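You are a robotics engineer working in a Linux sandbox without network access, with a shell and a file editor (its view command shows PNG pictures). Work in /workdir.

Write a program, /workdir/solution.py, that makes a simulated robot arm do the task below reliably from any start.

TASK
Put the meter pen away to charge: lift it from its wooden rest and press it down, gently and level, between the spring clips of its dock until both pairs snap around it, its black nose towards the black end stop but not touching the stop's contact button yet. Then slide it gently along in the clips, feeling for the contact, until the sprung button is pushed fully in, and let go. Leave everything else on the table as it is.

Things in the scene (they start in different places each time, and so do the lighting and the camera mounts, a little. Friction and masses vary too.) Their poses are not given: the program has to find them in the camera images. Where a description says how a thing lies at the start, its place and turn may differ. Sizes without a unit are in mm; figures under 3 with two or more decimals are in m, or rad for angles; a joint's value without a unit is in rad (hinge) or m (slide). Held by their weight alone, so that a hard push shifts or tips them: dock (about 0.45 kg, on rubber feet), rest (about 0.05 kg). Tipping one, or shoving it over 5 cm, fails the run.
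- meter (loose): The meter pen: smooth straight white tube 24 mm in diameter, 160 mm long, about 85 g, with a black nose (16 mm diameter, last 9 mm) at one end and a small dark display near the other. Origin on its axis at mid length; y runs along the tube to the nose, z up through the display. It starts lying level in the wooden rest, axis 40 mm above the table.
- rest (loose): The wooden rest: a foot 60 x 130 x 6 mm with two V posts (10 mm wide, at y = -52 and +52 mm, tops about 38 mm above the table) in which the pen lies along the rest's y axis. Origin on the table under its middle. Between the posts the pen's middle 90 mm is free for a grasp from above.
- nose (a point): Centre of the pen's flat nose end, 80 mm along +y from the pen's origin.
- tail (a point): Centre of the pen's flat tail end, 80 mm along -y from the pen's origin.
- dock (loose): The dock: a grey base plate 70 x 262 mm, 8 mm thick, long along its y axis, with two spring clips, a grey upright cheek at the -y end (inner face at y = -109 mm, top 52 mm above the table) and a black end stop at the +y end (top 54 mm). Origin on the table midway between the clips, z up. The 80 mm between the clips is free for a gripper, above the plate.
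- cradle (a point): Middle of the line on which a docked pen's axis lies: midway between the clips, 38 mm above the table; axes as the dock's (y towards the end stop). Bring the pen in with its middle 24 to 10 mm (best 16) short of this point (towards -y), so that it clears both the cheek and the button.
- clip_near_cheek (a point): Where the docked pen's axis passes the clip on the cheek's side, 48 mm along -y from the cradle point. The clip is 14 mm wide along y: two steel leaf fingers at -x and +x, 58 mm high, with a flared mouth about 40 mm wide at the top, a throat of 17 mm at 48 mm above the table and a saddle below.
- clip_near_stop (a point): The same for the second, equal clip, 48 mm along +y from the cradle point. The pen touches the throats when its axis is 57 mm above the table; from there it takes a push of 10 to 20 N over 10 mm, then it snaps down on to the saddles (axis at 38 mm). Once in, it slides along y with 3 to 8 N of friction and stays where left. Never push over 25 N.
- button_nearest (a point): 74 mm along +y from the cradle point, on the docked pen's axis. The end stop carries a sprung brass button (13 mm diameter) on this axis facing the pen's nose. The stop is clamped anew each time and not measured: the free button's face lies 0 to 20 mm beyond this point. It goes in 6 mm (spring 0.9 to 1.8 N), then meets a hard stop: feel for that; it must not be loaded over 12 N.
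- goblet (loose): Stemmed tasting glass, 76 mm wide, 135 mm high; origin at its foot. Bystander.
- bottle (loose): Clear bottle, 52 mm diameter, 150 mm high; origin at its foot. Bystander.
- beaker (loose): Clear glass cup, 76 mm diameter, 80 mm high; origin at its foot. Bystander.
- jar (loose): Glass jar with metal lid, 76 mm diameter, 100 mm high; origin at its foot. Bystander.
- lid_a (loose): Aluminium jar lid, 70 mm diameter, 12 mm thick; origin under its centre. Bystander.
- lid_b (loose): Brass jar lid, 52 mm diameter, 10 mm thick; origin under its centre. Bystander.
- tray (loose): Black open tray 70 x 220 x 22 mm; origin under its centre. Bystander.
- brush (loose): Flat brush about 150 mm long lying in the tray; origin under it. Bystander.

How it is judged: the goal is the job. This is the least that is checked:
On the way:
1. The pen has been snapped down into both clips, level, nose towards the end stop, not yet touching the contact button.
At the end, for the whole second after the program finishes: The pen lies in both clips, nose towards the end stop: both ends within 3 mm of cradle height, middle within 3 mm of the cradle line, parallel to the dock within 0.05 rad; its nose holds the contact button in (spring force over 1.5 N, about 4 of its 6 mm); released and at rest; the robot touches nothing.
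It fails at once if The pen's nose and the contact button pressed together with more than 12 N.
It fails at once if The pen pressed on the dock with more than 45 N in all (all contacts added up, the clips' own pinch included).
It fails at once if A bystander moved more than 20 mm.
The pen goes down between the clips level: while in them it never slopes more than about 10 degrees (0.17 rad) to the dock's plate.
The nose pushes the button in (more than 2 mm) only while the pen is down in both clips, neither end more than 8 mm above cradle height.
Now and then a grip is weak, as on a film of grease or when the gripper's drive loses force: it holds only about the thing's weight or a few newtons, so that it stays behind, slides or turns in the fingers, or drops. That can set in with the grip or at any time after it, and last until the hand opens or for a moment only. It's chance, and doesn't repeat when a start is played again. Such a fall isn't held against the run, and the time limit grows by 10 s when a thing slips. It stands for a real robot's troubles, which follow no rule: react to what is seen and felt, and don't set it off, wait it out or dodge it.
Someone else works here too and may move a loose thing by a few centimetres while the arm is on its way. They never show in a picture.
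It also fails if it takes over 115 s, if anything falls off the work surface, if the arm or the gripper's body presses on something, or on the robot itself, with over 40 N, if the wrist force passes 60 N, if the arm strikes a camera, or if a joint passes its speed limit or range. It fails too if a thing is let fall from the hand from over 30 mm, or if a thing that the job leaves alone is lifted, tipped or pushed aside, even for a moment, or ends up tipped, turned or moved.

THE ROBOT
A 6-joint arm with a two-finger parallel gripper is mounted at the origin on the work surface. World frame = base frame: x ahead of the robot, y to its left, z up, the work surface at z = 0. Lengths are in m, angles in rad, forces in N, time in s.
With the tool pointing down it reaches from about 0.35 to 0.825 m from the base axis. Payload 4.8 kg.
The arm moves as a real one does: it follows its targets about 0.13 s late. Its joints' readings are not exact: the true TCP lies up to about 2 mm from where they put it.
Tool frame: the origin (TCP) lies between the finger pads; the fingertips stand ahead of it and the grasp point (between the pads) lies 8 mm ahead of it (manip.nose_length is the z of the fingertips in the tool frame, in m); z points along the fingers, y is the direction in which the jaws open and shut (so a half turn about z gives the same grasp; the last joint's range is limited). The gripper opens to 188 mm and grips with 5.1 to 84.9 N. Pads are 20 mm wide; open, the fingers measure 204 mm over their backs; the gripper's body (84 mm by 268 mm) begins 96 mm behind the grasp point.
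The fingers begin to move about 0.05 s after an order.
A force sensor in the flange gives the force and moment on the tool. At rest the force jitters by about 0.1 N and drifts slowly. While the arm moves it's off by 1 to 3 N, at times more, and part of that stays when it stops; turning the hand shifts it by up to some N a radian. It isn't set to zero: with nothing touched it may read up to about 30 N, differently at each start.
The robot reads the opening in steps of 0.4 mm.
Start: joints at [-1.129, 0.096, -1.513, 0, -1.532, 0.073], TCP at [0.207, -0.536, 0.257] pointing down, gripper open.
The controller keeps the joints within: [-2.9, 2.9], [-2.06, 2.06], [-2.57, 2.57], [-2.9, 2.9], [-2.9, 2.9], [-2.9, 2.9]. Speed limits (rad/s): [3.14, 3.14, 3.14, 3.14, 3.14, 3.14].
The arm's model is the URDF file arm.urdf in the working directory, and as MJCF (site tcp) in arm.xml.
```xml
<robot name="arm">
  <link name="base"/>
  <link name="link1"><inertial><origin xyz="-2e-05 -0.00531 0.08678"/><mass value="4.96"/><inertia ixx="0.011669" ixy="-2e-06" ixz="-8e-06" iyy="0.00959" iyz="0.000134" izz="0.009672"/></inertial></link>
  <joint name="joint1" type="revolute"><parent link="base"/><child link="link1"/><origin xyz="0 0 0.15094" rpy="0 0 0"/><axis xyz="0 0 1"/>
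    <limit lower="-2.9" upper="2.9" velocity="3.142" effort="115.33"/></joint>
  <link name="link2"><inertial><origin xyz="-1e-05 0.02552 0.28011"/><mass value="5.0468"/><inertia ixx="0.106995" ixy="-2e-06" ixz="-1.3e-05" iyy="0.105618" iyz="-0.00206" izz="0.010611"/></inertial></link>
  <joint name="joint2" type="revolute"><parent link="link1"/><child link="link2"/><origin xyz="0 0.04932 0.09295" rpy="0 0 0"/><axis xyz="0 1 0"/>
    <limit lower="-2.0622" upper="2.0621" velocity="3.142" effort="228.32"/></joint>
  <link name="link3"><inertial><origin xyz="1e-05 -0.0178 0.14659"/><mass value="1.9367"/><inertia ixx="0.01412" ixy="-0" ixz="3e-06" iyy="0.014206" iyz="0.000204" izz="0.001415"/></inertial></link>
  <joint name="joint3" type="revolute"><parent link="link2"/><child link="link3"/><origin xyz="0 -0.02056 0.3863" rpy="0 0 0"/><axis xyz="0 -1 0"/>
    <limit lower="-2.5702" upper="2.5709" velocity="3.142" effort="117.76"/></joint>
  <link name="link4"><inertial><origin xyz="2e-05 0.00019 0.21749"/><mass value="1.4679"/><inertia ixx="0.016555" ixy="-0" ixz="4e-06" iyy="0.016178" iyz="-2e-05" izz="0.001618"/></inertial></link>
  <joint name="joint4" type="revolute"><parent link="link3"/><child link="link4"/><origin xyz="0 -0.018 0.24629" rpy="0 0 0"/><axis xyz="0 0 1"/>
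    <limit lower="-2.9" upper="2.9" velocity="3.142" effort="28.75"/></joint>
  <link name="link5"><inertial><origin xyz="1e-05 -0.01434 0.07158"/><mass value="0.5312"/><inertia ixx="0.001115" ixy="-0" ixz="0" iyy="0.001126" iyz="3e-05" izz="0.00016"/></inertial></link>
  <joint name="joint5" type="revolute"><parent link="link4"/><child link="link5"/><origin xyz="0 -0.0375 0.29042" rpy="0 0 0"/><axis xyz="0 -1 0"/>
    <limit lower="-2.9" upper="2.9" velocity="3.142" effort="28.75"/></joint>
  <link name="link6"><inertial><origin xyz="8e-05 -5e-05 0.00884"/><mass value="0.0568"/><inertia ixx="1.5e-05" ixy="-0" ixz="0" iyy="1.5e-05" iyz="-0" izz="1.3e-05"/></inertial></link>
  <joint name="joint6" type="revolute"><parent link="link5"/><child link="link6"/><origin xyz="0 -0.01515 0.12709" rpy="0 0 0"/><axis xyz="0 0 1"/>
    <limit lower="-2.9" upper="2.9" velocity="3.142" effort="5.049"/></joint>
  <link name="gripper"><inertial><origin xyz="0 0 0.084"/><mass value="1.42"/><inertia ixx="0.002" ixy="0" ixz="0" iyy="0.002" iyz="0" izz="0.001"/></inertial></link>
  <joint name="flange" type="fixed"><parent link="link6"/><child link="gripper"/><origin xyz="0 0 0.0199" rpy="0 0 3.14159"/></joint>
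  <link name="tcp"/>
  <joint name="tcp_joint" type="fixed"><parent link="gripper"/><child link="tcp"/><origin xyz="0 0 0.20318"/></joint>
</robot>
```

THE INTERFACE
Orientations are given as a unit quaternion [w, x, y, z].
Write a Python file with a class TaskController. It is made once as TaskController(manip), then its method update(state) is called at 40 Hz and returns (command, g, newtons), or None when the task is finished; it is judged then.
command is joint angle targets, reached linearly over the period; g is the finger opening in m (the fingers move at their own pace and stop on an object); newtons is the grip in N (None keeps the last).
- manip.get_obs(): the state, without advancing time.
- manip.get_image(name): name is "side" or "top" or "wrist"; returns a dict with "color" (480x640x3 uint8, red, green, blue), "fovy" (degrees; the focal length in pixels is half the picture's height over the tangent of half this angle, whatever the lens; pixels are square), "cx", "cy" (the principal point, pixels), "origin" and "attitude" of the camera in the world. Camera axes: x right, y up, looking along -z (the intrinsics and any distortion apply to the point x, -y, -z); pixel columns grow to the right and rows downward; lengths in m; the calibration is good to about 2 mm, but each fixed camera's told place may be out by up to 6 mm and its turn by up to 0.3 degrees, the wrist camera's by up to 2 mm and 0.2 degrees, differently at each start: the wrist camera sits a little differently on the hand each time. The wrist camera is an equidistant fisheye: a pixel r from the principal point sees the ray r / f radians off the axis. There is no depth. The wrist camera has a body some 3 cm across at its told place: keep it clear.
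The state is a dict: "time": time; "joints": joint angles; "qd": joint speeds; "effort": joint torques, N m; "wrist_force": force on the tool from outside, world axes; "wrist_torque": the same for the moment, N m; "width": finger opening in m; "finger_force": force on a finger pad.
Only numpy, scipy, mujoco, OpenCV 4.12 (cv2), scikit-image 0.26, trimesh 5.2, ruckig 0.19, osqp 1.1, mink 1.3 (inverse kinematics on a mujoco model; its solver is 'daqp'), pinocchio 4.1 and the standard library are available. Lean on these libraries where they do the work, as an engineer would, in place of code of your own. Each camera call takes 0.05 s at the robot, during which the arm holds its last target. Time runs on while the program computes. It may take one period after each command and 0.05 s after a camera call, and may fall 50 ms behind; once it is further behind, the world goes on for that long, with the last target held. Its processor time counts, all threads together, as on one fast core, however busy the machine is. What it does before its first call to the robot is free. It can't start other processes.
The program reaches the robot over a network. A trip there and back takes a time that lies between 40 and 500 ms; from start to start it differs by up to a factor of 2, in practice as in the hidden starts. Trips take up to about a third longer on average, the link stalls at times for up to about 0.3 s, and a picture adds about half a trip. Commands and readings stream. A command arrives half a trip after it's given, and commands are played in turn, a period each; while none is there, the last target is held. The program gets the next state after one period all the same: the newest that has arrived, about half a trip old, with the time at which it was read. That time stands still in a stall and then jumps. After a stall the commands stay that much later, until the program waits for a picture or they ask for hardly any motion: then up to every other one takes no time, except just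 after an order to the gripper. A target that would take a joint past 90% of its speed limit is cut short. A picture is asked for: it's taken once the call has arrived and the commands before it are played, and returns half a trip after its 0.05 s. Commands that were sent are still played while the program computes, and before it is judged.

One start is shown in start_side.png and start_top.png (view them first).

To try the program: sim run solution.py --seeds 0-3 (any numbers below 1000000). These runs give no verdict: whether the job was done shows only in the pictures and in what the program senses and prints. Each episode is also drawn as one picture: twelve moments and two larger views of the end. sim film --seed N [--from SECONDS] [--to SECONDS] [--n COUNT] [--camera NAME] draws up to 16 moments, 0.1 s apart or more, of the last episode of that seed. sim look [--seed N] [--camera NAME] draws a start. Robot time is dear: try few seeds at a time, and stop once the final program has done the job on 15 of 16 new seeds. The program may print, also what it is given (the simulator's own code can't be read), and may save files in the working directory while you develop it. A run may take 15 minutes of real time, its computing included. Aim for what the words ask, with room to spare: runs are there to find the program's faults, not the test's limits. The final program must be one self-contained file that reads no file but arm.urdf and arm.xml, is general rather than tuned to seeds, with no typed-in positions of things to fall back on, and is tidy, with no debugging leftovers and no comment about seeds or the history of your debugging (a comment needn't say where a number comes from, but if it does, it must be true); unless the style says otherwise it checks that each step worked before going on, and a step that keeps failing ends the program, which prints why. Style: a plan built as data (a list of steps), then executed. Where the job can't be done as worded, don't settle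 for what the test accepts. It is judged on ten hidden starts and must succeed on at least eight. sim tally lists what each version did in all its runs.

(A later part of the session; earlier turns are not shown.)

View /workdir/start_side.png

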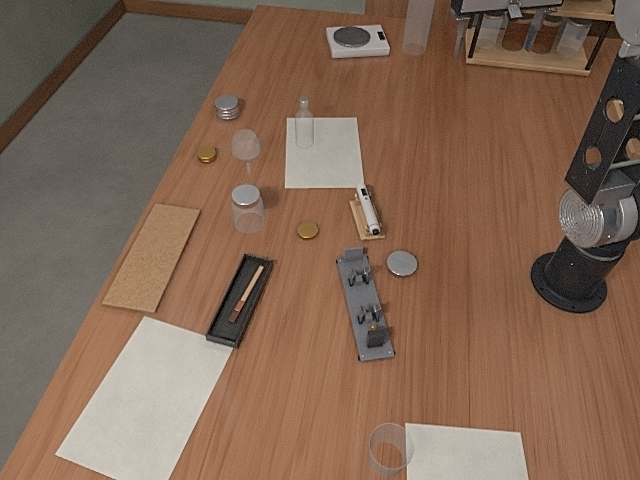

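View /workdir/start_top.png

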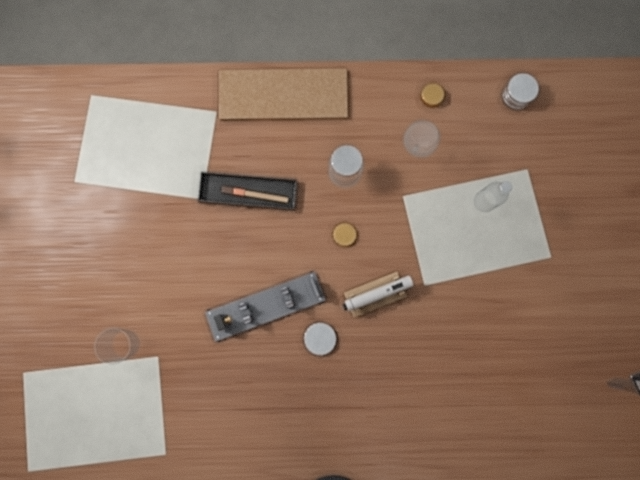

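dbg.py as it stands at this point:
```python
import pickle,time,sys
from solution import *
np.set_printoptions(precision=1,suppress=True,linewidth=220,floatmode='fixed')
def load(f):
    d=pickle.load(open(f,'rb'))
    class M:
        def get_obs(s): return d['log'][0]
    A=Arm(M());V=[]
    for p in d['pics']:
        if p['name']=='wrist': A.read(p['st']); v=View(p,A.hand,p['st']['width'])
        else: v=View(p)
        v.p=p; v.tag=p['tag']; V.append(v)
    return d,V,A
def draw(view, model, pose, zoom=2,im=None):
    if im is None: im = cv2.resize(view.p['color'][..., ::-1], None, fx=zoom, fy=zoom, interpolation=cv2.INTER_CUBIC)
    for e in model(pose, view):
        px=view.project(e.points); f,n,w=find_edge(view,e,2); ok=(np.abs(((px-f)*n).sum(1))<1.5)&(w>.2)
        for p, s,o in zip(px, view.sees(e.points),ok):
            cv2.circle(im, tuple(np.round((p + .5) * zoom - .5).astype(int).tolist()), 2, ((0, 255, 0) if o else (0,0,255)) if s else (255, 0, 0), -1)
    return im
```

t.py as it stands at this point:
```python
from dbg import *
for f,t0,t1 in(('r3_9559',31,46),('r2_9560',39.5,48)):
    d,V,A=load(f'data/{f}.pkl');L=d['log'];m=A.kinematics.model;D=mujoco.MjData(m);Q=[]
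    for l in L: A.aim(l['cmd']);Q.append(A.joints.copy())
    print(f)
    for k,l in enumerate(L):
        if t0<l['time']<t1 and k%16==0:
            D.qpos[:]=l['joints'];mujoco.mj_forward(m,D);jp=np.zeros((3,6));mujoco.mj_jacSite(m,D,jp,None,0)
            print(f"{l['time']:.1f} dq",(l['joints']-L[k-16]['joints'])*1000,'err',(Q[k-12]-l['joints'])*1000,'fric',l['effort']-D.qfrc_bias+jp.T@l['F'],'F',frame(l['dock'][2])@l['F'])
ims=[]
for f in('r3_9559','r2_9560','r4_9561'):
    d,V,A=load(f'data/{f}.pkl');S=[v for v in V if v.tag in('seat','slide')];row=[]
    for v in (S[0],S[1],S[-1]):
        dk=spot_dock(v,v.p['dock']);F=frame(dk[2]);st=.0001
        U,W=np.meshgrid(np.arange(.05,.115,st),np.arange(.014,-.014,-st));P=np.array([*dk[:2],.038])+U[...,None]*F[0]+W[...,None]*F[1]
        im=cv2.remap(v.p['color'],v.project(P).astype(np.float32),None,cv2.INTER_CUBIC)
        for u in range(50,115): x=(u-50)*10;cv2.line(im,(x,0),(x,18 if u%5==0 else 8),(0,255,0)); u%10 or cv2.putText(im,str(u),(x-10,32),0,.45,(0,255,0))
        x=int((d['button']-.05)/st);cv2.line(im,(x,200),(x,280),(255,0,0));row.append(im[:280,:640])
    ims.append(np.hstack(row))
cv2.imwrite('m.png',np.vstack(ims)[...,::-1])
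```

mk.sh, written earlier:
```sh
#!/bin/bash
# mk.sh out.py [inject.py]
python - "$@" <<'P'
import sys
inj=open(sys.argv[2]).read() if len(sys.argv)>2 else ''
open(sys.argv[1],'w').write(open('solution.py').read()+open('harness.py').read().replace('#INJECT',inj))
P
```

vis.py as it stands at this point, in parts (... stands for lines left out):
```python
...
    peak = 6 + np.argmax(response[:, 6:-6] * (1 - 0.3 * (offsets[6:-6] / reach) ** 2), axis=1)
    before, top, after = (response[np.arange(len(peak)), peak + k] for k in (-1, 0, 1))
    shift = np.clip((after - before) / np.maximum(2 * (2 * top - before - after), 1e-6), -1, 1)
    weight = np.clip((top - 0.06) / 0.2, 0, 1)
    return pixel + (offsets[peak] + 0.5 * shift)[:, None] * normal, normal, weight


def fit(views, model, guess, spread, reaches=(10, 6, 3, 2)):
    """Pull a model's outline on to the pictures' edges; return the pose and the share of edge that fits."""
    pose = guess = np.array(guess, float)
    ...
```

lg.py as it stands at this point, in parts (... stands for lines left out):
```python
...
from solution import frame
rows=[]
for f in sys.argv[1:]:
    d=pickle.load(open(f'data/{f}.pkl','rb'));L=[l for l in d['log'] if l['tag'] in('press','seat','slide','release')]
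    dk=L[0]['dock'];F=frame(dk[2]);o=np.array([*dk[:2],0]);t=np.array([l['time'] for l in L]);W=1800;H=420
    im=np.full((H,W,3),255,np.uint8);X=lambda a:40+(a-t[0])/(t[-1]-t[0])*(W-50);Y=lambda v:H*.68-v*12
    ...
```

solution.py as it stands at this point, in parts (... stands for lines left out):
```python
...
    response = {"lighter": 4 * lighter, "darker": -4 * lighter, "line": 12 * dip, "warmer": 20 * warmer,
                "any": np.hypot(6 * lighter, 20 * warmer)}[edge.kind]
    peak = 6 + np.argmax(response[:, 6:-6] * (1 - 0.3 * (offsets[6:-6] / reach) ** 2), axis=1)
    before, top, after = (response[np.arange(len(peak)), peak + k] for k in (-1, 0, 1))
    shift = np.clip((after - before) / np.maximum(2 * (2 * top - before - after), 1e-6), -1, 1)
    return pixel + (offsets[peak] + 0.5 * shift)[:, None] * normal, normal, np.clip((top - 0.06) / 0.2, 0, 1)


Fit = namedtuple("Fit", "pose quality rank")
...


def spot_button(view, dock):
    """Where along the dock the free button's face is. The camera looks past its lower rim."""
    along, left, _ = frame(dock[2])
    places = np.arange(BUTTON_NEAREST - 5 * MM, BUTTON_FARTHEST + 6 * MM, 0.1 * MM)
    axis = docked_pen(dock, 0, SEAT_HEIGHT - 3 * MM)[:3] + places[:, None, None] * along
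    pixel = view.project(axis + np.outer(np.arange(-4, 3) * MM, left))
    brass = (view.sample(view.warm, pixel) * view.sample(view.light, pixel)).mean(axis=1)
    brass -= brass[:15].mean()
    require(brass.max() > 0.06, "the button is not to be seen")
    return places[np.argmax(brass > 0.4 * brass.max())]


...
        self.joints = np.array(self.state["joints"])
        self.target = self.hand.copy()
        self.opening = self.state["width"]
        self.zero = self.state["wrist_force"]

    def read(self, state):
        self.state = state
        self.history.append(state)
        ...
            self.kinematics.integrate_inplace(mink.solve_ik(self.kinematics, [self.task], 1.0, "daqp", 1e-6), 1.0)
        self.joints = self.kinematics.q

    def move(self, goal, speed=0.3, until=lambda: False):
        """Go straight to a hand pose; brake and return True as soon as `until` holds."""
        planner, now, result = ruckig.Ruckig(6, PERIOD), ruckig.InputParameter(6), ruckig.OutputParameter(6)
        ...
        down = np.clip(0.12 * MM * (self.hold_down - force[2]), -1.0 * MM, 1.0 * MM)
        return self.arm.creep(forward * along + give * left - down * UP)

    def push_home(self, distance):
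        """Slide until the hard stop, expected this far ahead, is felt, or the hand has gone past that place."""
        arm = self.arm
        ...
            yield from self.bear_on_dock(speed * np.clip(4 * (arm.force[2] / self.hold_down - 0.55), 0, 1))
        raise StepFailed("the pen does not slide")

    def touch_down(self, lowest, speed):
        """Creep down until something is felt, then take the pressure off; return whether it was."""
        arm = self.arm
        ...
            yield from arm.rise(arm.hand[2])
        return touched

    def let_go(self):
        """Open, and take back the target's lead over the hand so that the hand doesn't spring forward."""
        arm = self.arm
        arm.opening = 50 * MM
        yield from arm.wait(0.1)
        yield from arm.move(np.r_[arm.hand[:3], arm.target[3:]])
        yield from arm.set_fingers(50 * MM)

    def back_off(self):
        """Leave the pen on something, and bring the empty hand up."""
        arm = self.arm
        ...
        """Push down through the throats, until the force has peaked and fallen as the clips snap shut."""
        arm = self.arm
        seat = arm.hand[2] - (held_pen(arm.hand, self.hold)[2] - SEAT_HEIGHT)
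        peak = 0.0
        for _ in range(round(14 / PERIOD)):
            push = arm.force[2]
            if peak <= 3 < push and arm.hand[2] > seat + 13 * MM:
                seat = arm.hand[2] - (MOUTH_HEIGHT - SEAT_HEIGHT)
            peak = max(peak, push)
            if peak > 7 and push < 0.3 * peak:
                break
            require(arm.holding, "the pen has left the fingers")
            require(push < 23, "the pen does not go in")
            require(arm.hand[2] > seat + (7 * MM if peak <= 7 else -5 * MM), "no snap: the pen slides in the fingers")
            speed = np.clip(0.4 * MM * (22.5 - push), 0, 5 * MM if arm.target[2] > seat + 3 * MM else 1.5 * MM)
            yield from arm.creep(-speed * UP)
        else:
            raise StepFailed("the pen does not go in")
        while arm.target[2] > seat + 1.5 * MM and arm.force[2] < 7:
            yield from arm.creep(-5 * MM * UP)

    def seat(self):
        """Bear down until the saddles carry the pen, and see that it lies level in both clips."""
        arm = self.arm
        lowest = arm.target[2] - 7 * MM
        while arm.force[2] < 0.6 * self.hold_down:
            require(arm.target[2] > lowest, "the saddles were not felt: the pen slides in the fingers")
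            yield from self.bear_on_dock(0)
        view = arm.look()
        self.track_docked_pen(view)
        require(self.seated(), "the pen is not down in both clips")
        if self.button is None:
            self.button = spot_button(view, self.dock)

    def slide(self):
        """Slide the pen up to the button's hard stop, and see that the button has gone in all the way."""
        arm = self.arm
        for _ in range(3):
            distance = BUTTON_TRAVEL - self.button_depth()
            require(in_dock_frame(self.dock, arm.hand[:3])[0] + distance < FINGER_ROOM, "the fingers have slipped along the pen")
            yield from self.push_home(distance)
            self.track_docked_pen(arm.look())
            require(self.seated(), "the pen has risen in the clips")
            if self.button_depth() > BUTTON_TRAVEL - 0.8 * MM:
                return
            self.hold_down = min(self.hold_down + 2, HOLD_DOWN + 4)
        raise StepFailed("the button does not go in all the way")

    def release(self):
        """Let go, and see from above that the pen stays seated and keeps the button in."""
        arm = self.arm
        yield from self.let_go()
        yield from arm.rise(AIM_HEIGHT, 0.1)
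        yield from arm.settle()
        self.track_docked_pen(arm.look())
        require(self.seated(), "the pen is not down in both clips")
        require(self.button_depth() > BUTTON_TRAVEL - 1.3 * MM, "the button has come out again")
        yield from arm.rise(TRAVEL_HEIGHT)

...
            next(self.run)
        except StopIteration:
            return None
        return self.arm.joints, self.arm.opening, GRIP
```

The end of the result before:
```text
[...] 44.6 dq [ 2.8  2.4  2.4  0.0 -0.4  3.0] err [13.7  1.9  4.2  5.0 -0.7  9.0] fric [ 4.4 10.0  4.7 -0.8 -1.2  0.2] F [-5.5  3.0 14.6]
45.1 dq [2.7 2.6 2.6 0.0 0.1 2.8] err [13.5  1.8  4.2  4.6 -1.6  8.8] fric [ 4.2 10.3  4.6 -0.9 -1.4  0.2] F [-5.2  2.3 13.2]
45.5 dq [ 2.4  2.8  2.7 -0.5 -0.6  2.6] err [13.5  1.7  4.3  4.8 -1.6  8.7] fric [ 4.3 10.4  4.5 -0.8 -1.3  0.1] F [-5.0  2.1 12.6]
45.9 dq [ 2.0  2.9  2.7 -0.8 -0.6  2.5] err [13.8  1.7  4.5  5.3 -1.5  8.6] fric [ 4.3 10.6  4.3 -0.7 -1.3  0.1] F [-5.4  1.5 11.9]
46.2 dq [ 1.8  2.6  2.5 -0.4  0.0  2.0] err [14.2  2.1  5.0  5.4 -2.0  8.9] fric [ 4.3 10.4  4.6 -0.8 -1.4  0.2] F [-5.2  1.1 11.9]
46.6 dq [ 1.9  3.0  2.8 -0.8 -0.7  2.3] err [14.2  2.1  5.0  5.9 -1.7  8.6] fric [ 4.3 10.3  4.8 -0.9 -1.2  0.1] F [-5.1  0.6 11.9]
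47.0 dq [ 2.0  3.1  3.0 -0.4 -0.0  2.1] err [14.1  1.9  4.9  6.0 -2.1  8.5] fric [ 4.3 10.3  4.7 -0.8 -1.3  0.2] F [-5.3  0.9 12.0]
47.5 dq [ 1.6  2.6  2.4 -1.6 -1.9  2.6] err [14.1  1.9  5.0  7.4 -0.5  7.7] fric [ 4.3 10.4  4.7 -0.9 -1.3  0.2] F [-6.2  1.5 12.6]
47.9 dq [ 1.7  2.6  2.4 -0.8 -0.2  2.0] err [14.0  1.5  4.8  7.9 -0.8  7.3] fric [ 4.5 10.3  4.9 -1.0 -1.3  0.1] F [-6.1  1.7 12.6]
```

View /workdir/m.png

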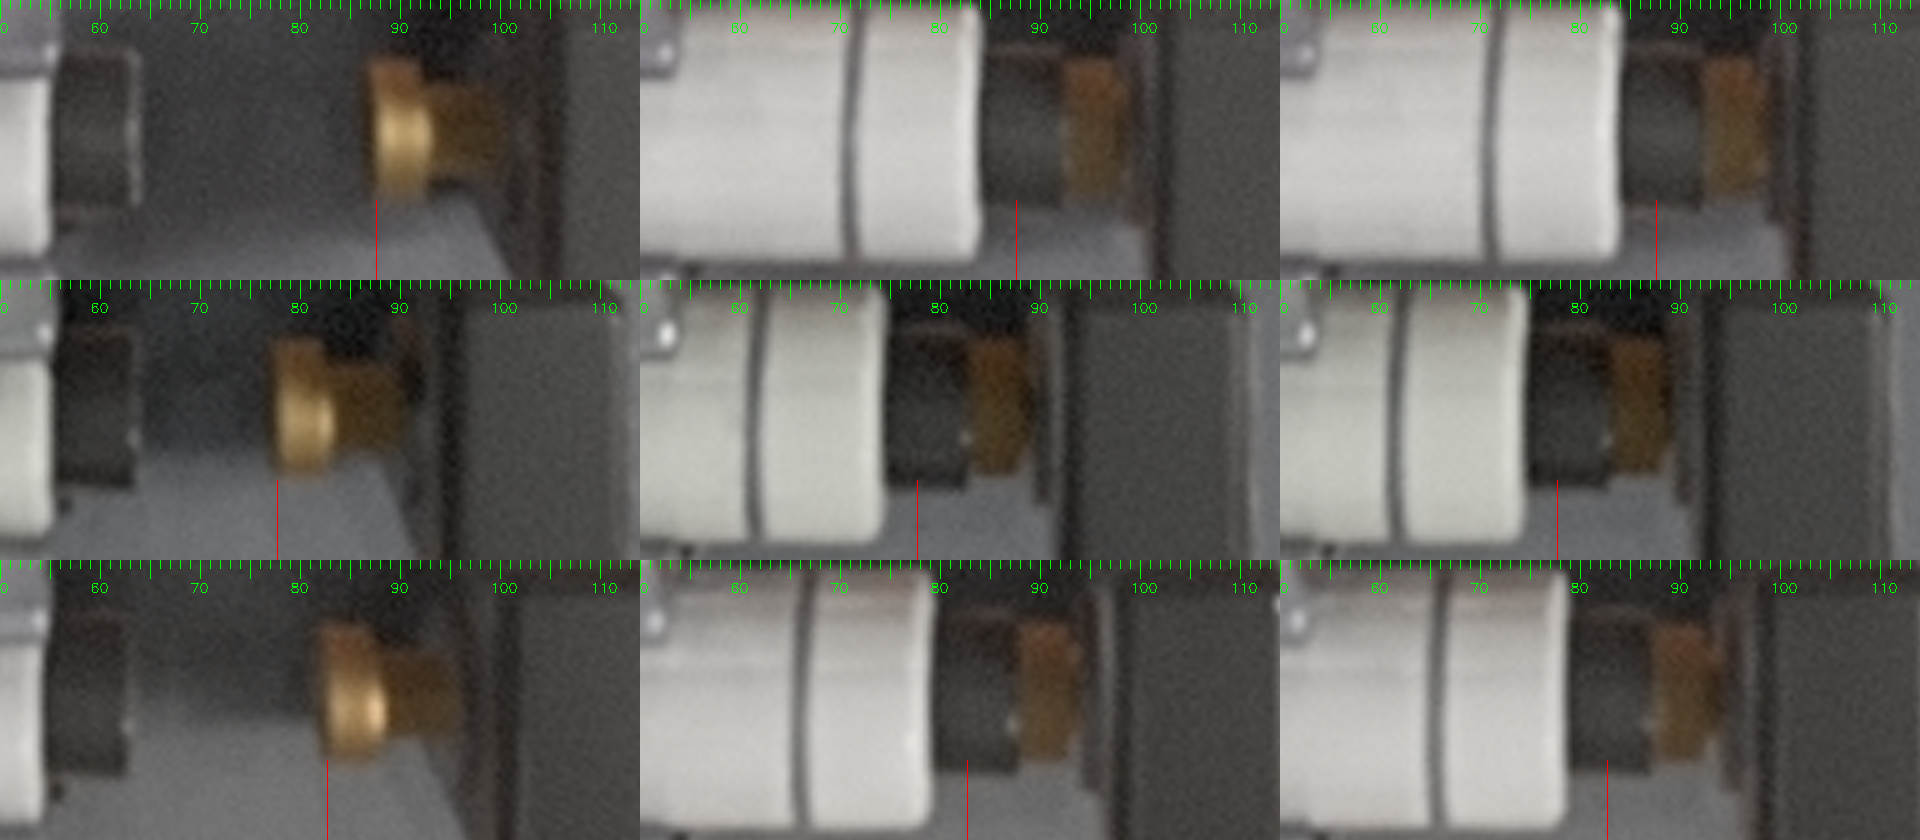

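```bash
cd /workdir; cat > ed.py <<'E'
s=open('solution.py').read()
def rep(a,b):
    global s
    assert s.count(a)==1,(s.count(a),a); s=s.replace(a,b)
def between(a,b,new):
    global s
    i=s.index(a); j=s.index(b,i); s=s[:i]+new+s[j:]
def save(): open('solution.py','w').write(s)
E
python - <<'E'
from ed import *
rep("TRIES = 4\n","""LOWEST_IN_DOCK = 26 * MM    # the fingertips still clear the plate
SLACK = np.array([5, 5.5, 6, 0, 0, 0]) * 1e-3   # rad: most of the lag measured when a joint turns back under load
TRIES = 4
""")
rep("""    return pixel + (offsets[peak] + 0.5 * shift)[:, None] * normal, normal, np.clip((top - 0.06) / 0.2, 0, 1)
""","""    weight = np.clip((top - 0.06) / 0.2, 0, 1)
    if edge.kind == "darker":       # it has to stay dark: a thin line won't do
        weight *= light[rows, peak + 6] < 0.8 * light[rows, peak - 6]
    return pixel + (offsets[peak] + 0.5 * shift)[:, None] * normal, normal, weight
""")
rep("    before, top, after = (response[np.arange(len(peak)), peak + k] for k in (-1, 0, 1))","    rows = np.arange(len(peak))\n    before, top, after = (response[rows, peak + k] for k in (-1, 0, 1))")
rep("The camera looks past its lower rim.","What shows is its upper rim.")
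rep("SEAT_HEIGHT - 3 * MM)[:3]","SEAT_HEIGHT + 5 * MM)[:3]")
rep("np.arange(-4, 3) * MM, left","np.arange(-2, 5) * MM, left")
rep("brass > 0.4 * brass.max()","brass > 0.45 * brass.max()")
rep("""        self.zero = self.state["wrist_force"]
""","""        self.zero = self.state["wrist_force"]
        self.lead, self.wanted_lead = np.zeros(6), np.zeros(6)      # added to the joint targets
""")
rep("""    def move(self, goal""",'''    def command(self):
        self.lead += np.clip(self.wanted_lead - self.lead, -0.02 * PERIOD, 0.02 * PERIOD)
        return self.joints + self.lead, self.opening, GRIP

    def take_up_slack(self, last, coming):
        """Lead the joints that turn back between two directions of travel, lest the others push on alone."""
        jacobian = np.zeros((6, 6))
        mujoco.mj_jacSite(self.kinematics.model, self.kinematics.data, jacobian[:3], jacobian[3:], 0)
        before, after = np.linalg.solve(jacobian, np.c_[np.r_[last, 0, 0, 0], np.r_[coming, 0, 0, 0]]).T
        self.wanted_lead = SLACK * np.sign(after) * (before * np.sign(after) < 0.1)

    def relax(self):
        """Take the load off by moving the target to where the hand is."""
        self.wanted_lead = np.zeros(6)
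        yield from self.move(self.target + wrap(self.hand - self.target))

    def move(self, goal''')
rep("return self.arm.joints, self.arm.opening, GRIP","return self.arm.command()")
between("    def let_go","    def back_off",'''    def let_go(self):
        yield from self.arm.relax()
        yield from self.arm.wait(0.15)
        yield from self.arm.set_fingers(50 * MM)

''')
between("    def push_home","    def touch_down",'''    def push_home(self, distance, firmness):
        """Slide until the hard stop, expected this far ahead, is felt, or the hand has gone past that place."""
        arm = self.arm
        along = frame(self.dock[2])[0]
        start, pen = arm.hand[:3].copy(), self.pen.copy()
        sliding = deque(maxlen=30)
        for _ in range(round(25 / PERIOD)):
            gone, resistance = (arm.hand[:3] - start) @ along, -arm.force @ along
            to_go = distance - gone
            self.pen[:3] = pen[:3] + gone * along
            require(arm.hand[2] > start[2] - 3 * MM, "the fingers slide down the pen")
            if gone > 1.5 * MM and to_go > BUTTON_TRAVEL + 0.5 * MM:
                sliding.append(resistance)
                self.friction = np.median(sliding)
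            load = resistance - self.friction
            if load > (BUTTON_SPRING + firmness if to_go < 1.5 * MM else 6) or to_go < -1 * MM:
                return
            speed = np.interp(to_go, [2 * MM, 10 * MM], [1.5 * MM, 4 * MM if gone > 1 * MM else 2.5 * MM])
            speed *= np.interp(arm.force[2] - self.hold_down, [-6, -3, 1.5, 4], [0, 1, 1, 0.2])
            yield from self.bear_on_dock(speed)
        raise StepFailed("the pen does not slide")

''')
between("        peak = 0.0\n","    def release(self)",'''        peak = 0.0
        for _ in range(round(14 / PERIOD)):
            push = arm.force[2]
            peak = max(peak, push)
            if peak > 7 and push < 0.3 * peak:
                break
            require(arm.holding, "the pen has left the fingers")
            require(push < 23, "the pen does not go in")
            require(arm.hand[2] > seat + (7 * MM if peak <= 7 else -6 * MM), "no snap: the pen slides in the fingers")
            speed = np.clip(0.4 * MM * (22.5 - push), 0, 5 * MM if arm.target[2] > seat + 2 * MM else 2.5 * MM)
            yield from arm.creep(-speed * UP)
        else:
            raise StepFailed("the pen does not go in")
        near_seat = max(arm.hand[2] - 4.5 * MM, LOWEST_IN_DOCK)
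        while arm.target[2] > near_seat and arm.force[2] < 7:
            yield from arm.creep(-4 * MM * UP)

    def seat(self):
        """Bear down until the saddles carry the pen, and see that it lies level in both clips."""
        arm = self.arm
        lowest = max(arm.target[2] - 8 * MM, LOWEST_IN_DOCK)
        while arm.force[2] < 0.6 * self.hold_down:
            require(arm.target[2] > lowest, "the saddles were not felt: the pen slides in the fingers")
            yield from self.bear_on_dock(0)
        view = arm.look()
        self.track_docked_pen(view)
        require(self.seated(), "the pen is not down in both clips")
        if self.button is None:
            self.button = spot_button(view, self.dock)

    def slide(self):
        """Slide the pen up to the button's hard stop, and see that the button has gone in all the way."""
        arm = self.arm
        arm.take_up_slack(-UP, frame(self.dock[2])[0])
        for firmness in (1.3, 2.3, 3.3):
            before = self.button_depth()
            distance = BUTTON_TRAVEL - before
            require(in_dock_frame(self.dock, arm.hand[:3])[0] + distance < FINGER_ROOM, "the fingers have slipped along the pen")
            yield from self.push_home(distance, firmness)
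            self.track_docked_pen(arm.look())
            require(self.seated(), "the pen has risen in the clips")
            goes_no_further = self.button_depth() < before + 0.3 * MM
            if self.button_depth() > BUTTON_TRAVEL - (1.3 if goes_no_further else 0.7) * MM:
                return
            self.hold_down = min(self.hold_down + 1.5, HOLD_DOWN + 3)
        raise StepFailed("the button does not go in all the way")

''')
rep("BUTTON_TRAVEL - 1.3 * MM, \"the button has come","BUTTON_TRAVEL - 1.6 * MM, \"the button has come")
rep("""        yield from arm.rise(AIM_HEIGHT, 0.1)
""","""        yield from arm.move(np.r_[arm.target[:2], AIM_HEIGHT, arm.target[3:]], 0.1)
""") if 0 else None
save()
E
cat > t.py <<'E'
from dbg import *
for f in('r3_9559','r2_9560','r4_9561','r1_6366','r0_6367'):
    d,V,A=load(f'data/{f}.pkl');S=[v for v in V if v.tag in('seat','slide','release')];J=Job(A);J.dock=S[0].p['dock']
    for v in S[:6]:
        J.dock=spot_dock(v,v.p['dock']);J.pen=np.r_[v.hand[:3],0,0]
        if v is S[0]: J.button=spot_button(v,J.dock)
        t=time.process_time();J.track_docked_pen(v);print(f,v.tag,f'{J.button*1000:.1f} depth {J.button_depth()*1000:.1f}',J.heights_at_clips()*1000,round(time.process_time()-t,2))
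d,V,A=load('data/r4_9561.pkl')
print([(round(l['time'],1),round(l['finger_force']),round(l['width']*1000,1)) for l in d['log'][::12] if 12<l['time']<21 or 36<l['time']<45])
d,V,A=load('data/r3_9559.pkl')
print([(round(l['time'],1),round(l['finger_force']),round(l['width']*1000,1)) for l in d['log'][::12] if 104<l['time']<111])
E
python t.py;./mk.sh test.py; sim run test.py --seeds 4,5,6 2>&1 | tee out.txt; python lg.py $(grep -o 'saved r.*' out.txt | cut -d' ' -f2)
```

View /workdir/m.png

```text
r3_9559 seat 86.5 depth -22.9 [36.2 34.5] 0.21
r3_9559 slide 86.5 depth 6.0 [36.2 34.9] 0.17
r3_9559 seat 86.5 depth 6.0 [36.5 35.1] 0.17
r3_9559 slide 86.5 depth 6.0 [36.3 34.8] 0.18
r3_9559 slide 86.5 depth 6.0 [36.4 34.7] 0.17
r3_9559 slide 86.5 depth 6.1 [36.4 34.8] 0.17
r2_9560 seat 77.0 depth -13.4 [37.7 34.2] 0.16
r2_9560 slide 77.0 depth 5.8 [37.6 35.0] 0.19
r2_9560 slide 77.0 depth 5.9 [37.6 34.9] 0.24
r2_9560 seat 77.0 depth 5.4 [37.6 34.9] 0.27
r2_9560 slide 77.0 depth 5.9 [37.4 34.7] 0.18
r2_9560 slide 77.0 depth 5.9 [37.5 34.7] 0.18
r4_9561 seat 81.8 depth -19.0 [38.7 35.7] 0.07
r4_9561 slide 81.8 depth 5.8 [39.2 36.4] 0.18
r4_9561 slide 81.8 depth 5.8 [39.0 36.3] 0.17
r4_9561 slide 81.8 depth 5.9 [38.9 36.4] 0.06
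r4_9561 seat 81.8 depth 5.3 [39.3 36.2] 0.17
r1_6366 seat 85.6 depth -22.0 [37.6 35.1] 0.16
r1_6366 slide 85.6 depth -22.0 [37.6 35.1] 0.16
r1_6366 slide 85.6 depth -20.6 [37.6 34.6] 0.16
r1_6366 slide 85.6 depth -18.4 [40.8 35.5] 0.37
r1_6366 slide 85.6 depth -14.7 [37.7 35.1] 0.22
r1_6366 slide 85.6 depth -18.4 [37.1 31.7] 1.41
r0_6367 seat 75.3 depth -11.1 [38.5 37.3] 0.16
r0_6367 slide 75.3 depth -11.1 [38.3 37.3] 0.11
r0_6367 slide 75.3 depth -11.0 [38.9 36.5] 0.09
r0_6367 slide 75.3 depth -5.8 [37.9 35.9] 0.11
r0_6367 slide 75.3 depth -2.3 [38.2 36.2] 0.16
r0_6367 slide 75.3 depth -6.4 [38.6 36.0] 0.13
[(12.2, 0, 50.1), (12.5, 0, 49.1), (12.8, 60, 22.9), (13.5, 60, 22.9), (13.8, 21, 23.7), (14.1, 21, 23.7), (15.1, 21, 23.7), (15.4, 21, 23.7), (15.7, 21, 23.7), (16.0, 21, 23.7), (16.3, 21, 23.7), (16.6, 21, 23.7), (16.9, 21, 23.7), (17.2, 21, 23.7), (17.5, 21, 23.7), (17.8, 21, 23.7), (18.1, 21, 23.7), (18.4, 21, 23.7), (18.7, 21, 23.7), (19.0, 21, 23.7), (19.3, 0, 49.4), (19.6, 0, 50.1), (19.9, 0, 50.1), (20.2, 0, 50.1), (20.5, 0, 50.1), (20.8, 0, 95.7), (36.3, 34, 23.3), (36.6, 34, 23.3), (36.9, 34, 23.3), (37.2, 34, 23.3), (37.5, 34, 23.3), (38.2, 34, 23.3), (38.5, 34, 23.3), (38.8, 34, 23.3), (39.0, 34, 23.3), (39.4, 34, 23.3), (39.6, 34, 23.3), (40.0, 34, 23.3), (40.3, 34, 23.3), (40.5, 34, 23.3), (40.9, 34, 23.3), (41.1, 34, 23.3), (41.5, 34, 23.3), (41.8, 34, 23.3), (42.1, 34, 23.3), (42.4, 34, 23.3), (42.6, 60, 22.9), (43.0, 60, 22.9), (43.2, 60, 22.9), (43.5, 60, 22.9), (43.9, 60, 22.9), (44.1, 60, 22.9), (44.5, 60, 22.9), (44.7, 60, 22.9)]
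[(104.0, 0, 50.1), (104.4, 0, 50.1), (104.6, 0, 50.1), (104.9, 0, 43.4), (105.7, 60, 22.9), (106.0, 60, 22.9), (106.2, 10, 23.7), (106.5, 10, 23.7), (106.8, 10, 23.7), (107.2, 10, 23.7), (107.4, 10, 23.7), (107.8, 10, 23.7), (108.1, 10, 23.7), (108.3, 10, 23.7), (108.5, 10, 23.7), (108.9, 10, 23.7), (109.2, 10, 23.7), (109.5, 10, 23.7), (109.8, 10, 23.7), (110.2, 10, 23.7), (110.4, 10, 23.7), (110.8, 10, 23.7)]
seed 4: ran (59.2 s, 3.41 s of it while the program computed)
  peaks (forces smoothed over 0.04 s; joint_speed as a share of its limit): {'wrist_N': 19.25, 'joint_speed': 0.39}
  printed:
      survey 0.0-0.0 pen [ 588.8 -102.1   40.0 1981.1    0.1] hold None 
      find_pen 0.0-9.1 pen [ 594.6 -102.3   40.0 1982.8    0.0] hold None 
      grasp 9.1-14.9 pen [ 594.6 -102.7   40.0 1979.6    0.1] hold [-0.1 -1.5 -1.0  0.5  0.1] 
    the pen has shifted in the fingers
      lift 14.9-17.5 pen [ 596.9 -102.1   56.7 1980.8    3.8] hold [-0.2 -1.6 -4.8  0.6  3.9] 
      carry 17.5-20.7 pen [ 562.7  244.2   12.0 1255.5    0.0] hold [-0.2 -1.6 -4.8  0.6  3.9] 
      align 20.7-23.5 pen [ 572.9  241.2   57.0 1276.6    0.0] hold [-0.4 -1.3 -4.7 -0.9  3.5] dock [ 577.5  256.5 1276.6]
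      press 23.5-29.1 pen [ 572.9  241.2   57.0 1276.6    0.0] hold [-0.4 -1.3 -4.7 -0.9  3.5] 
      seat 29.1-34.5 pen [ 573.6  240.3   35.7 1279.3  -19.7] hold [-0.4 -1.3 -4.7 -0.9  3.5] dock [ 578.3  255.9 1279.3] button 86.5 depth -22.7 fr 8.0 F [-3.3  3.2  8.1]
      slide 34.5-53.9 pen [ 582.1  271.4   35.7 1288.2   -7.9] hold [-0.4 -1.3 -4.7 -0.9  3.5] dock [ 578.5  259.2 1288.2] button 86.5 depth 6.1 fr 5.6 F [-10.0   1.0  14.6]
      release 53.9-57.7 pen [ 580.6  273.1   38.8 1272.7  -39.1] hold [-0.4 -1.3 -4.7 -0.9  3.5] dock [ 576.7  260.1 1272.7] button 86.5 depth 7.0 fr 5.6 F [-0.3  0.8  0.0]
    57.7 s: the pen is docked, the button 7.0 mm in
    saved r6_15384
seed 5: ran (55.78 s, 3.49 s of it while the program computed)
  peaks (forces smoothed over 0.04 s; joint_speed as a share of its limit): {'wrist_N': 18.28, 'joint_speed': 0.38}
  printed:
      survey 0.0-0.0 pen [ 566.2 -267.3   40.1 1583.2   -1.1] hold None 
      find_pen 0.0-8.2 pen [ 569.9 -267.4   40.0 1580.7    0.0] hold None 
      grasp 8.2-13.9 pen [ 569.2 -268.2   40.0 1564.4    0.1] hold [ -0.6  -1.2  -1.0 -14.1   0.0] 
      lift 13.9-16.3 pen [ 570.2 -268.6   60.2 1551.2    3.8] hold [ -0.5  -1.1  -1.0 -13.7   0.1] 
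      carry 16.3-19.9 pen [ 528.8  302.8   12.0 1465.9    0.0] hold [ -0.5  -1.1  -1.0 -13.7   0.1] 
      align 19.9-22.6 pen [ 531.3  300.0   57.0 1418.5    0.0] hold [-0.5 -1.9 -1.1 -8.6  0.1] dock [ 533.7  315.8 1418.5]
      press 22.6-27.3 pen [ 531.3  300.0   57.0 1418.5    0.0] hold [-0.5 -1.9 -1.1 -8.6  0.1] 
      seat 27.3-33.6 pen [ 531.4  300.1   37.4 1421.1    0.7] hold [-0.5 -1.9 -1.1 -8.6  0.1] dock [ 533.8  316.2 1421.1] button 75.4 depth -11.7 fr 8.0 F [-2.7  3.2  8.0]
      slide 33.6-50.3 pen [ 534.5  320.4   37.3 1433.2   -7.7] hold [-0.5 -1.9 -1.1 -8.6  0.1] dock [ 534.3  318.8 1433.2] button 75.4 depth 6.2 fr 4.6 F [-8.9  1.2 14.3]
      release 50.3-54.0 pen [ 533.8  320.7   38.4 1431.7   -0.7] hold [-0.5 -1.9 -1.1 -8.6  0.1] dock [ 533.6  319.2 1431.7] button 75.4 depth 6.1 fr 4.6 F [-0.2 -0.4  0.3]
    54.0 s: the pen is docked, the button 6.1 mm in
    saved r5_15386
seed 6: ran (93.52 s, 4.67 s of it while the program computed)
  peaks (forces smoothed over 0.04 s; joint_speed as a share of its limit): {'wrist_N': 14.96, 'joint_speed': 0.35}
  printed:
      survey 0.0-0.0 pen [ 492.0 -339.1   40.8 1678.6   -4.0] hold None 
      find_pen 0.0-7.6 pen [ 494.7 -336.6   40.0 1673.2    0.0] hold None 
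      grasp 7.6-13.1 pen [ 494.6 -337.4   40.0 1664.3   -0.1] hold [ 0.0 -2.2 -1.0 -2.7  0.0] 
      lift 13.1-15.3 pen [ 496.0 -337.4   60.5 1659.7    0.8] hold [ 0.1 -1.9 -0.9 -4.0 -0.4] 
      carry 15.3-19.0 pen [ 598.1  261.0   12.0 1467.2    0.0] hold [ 0.1 -1.9 -0.9 -4.0 -0.4] 
      align 19.0-21.6 pen [ 606.2  261.6   57.0 1478.2    0.0] hold [-0.0 -1.7 -0.8 -4.3 -0.9] dock [ 607.7  277.6 1478.2]
      press 21.6-26.4 pen [ 606.2  261.6   57.0 1478.2    0.0] hold [-0.0 -1.7 -0.8 -4.3 -0.9] 
      seat 26.4-32.1 pen [ 606.6  261.8   39.2 1481.2   -2.7] hold [-0.0 -1.7 -0.8 -4.3 -0.9] dock [ 608.5  282.7 1481.2] button 88.5 depth -29.4 fr 8.0 F [-2.5  3.6  8.0]
      slide 32.1-50.2 pen [ 610.8  297.6   44.1 1491.1  -91.9] hold [-0.0 -1.7 -0.8 -4.3 -0.9] dock [ 609.3  279.0 1491.1] button 88.5 depth 9.8 fr 4.3 F [-6.0  0.4 12.0]
    50.2 s: slide failed: the pen has risen in the clips
      find_pen 52.2-56.0 pen [ 610.4  299.3   38.0 1490.6    0.0] hold [-0.0 -1.7 -0.8 -4.3 -0.9] 
      grasp 56.0-61.5 pen [ 610.8  298.3   38.0 1489.4   -0.1] hold [-0.2 -2.1 -1.0  0.2 -0.0] 
      seat 61.5-62.8 pen [ 610.7  297.4   44.5 1490.3 -102.1] hold [-0.2 -2.1 -1.0  0.2 -0.0] dock [ 609.3  279.1 1490.3] button 88.5 depth 9.5 fr 4.3 F [-1.2  3.9  7.6]
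    62.8 s: seat failed: the pen is not down in both clips
      find_pen 64.8-68.8 pen [ 610.5  299.1   38.0 1490.5    0.0] hold [-0.2 -2.1 -1.0  0.2 -0.0] 
      grasp 68.8-74.2 pen [ 610.9  298.1   38.0 1489.7   -0.1] hold [-0.2 -2.1 -1.1 -0.1 -0.1] 
      seat 74.2-75.6 pen [ 610.8  297.9   39.0 1491.0   -3.0] hold [-0.2 -2.1 -1.1 -0.1 -0.1] dock [ 609.3  279.1 1491.0] button 88.5 depth 10.4 fr 4.3 F [-1.6  3.2  7.7]
      slide 75.6-75.9 pen [ 610.8  297.3   43.1 1490.7  -84.3] hold [-0.2 -2.1 -1.1 -0.1 -0.1] dock [ 609.3  279.1 1490.7] button 88.5 depth 9.5 fr 4.3 F [-1.7  3.3  8.2]
    75.9 s: slide failed: the pen has risen in the clips
      find_pen 78.1-82.1 pen [ 610.5  299.0   38.0 1490.8    0.0] hold [-0.2 -2.1 -1.1 -0.1 -0.1] 
      grasp 82.1-87.4 pen [ 610.8  298.0   38.0 1489.4   -0.1] hold [-0.3 -2.1 -1.1  0.2 -0.1] 
      seat 87.4-88.8 pen [ 610.8  297.8   38.9 1490.6   -3.9] hold [-0.3 -2.1 -1.1  0.2 -0.1] dock [ 609.3  279.1 1490.6] button 88.5 depth 10.3 fr 4.3 F [-1.5  2.8  7.7]
      slide 88.8-89.1 pen [ 610.8  297.8   39.0 1490.5   -4.4] hold [-0.3 -2.1 -1.1  0.2 -0.1] dock [ 609.3  279.1 1490.5] button 88.5 depth 10.3 fr 4.3 F [-1.7  3.0  8.1]
      release 89.1-92.0 pen [ 610.3  298.1   39.6 1489.9   -1.1] hold [-0.3 -2.1 -1.1  0.2 -0.1] dock [ 608.8  279.3 1489.9] button 88.5 depth 10.4 fr 4.3 F [-1.3 -1.0 -0.4]
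    92.0 s: the pen is docked, the button 10.4 mm in
    saved r7_15390
seed 4 drawn, picture: /workdir/pics/film_11_4.png
seed 5 drawn, picture: /workdir/pics/film_11_5.png
seed 6 drawn, picture: /workdir/pics/film_11_6.png
3 run
```

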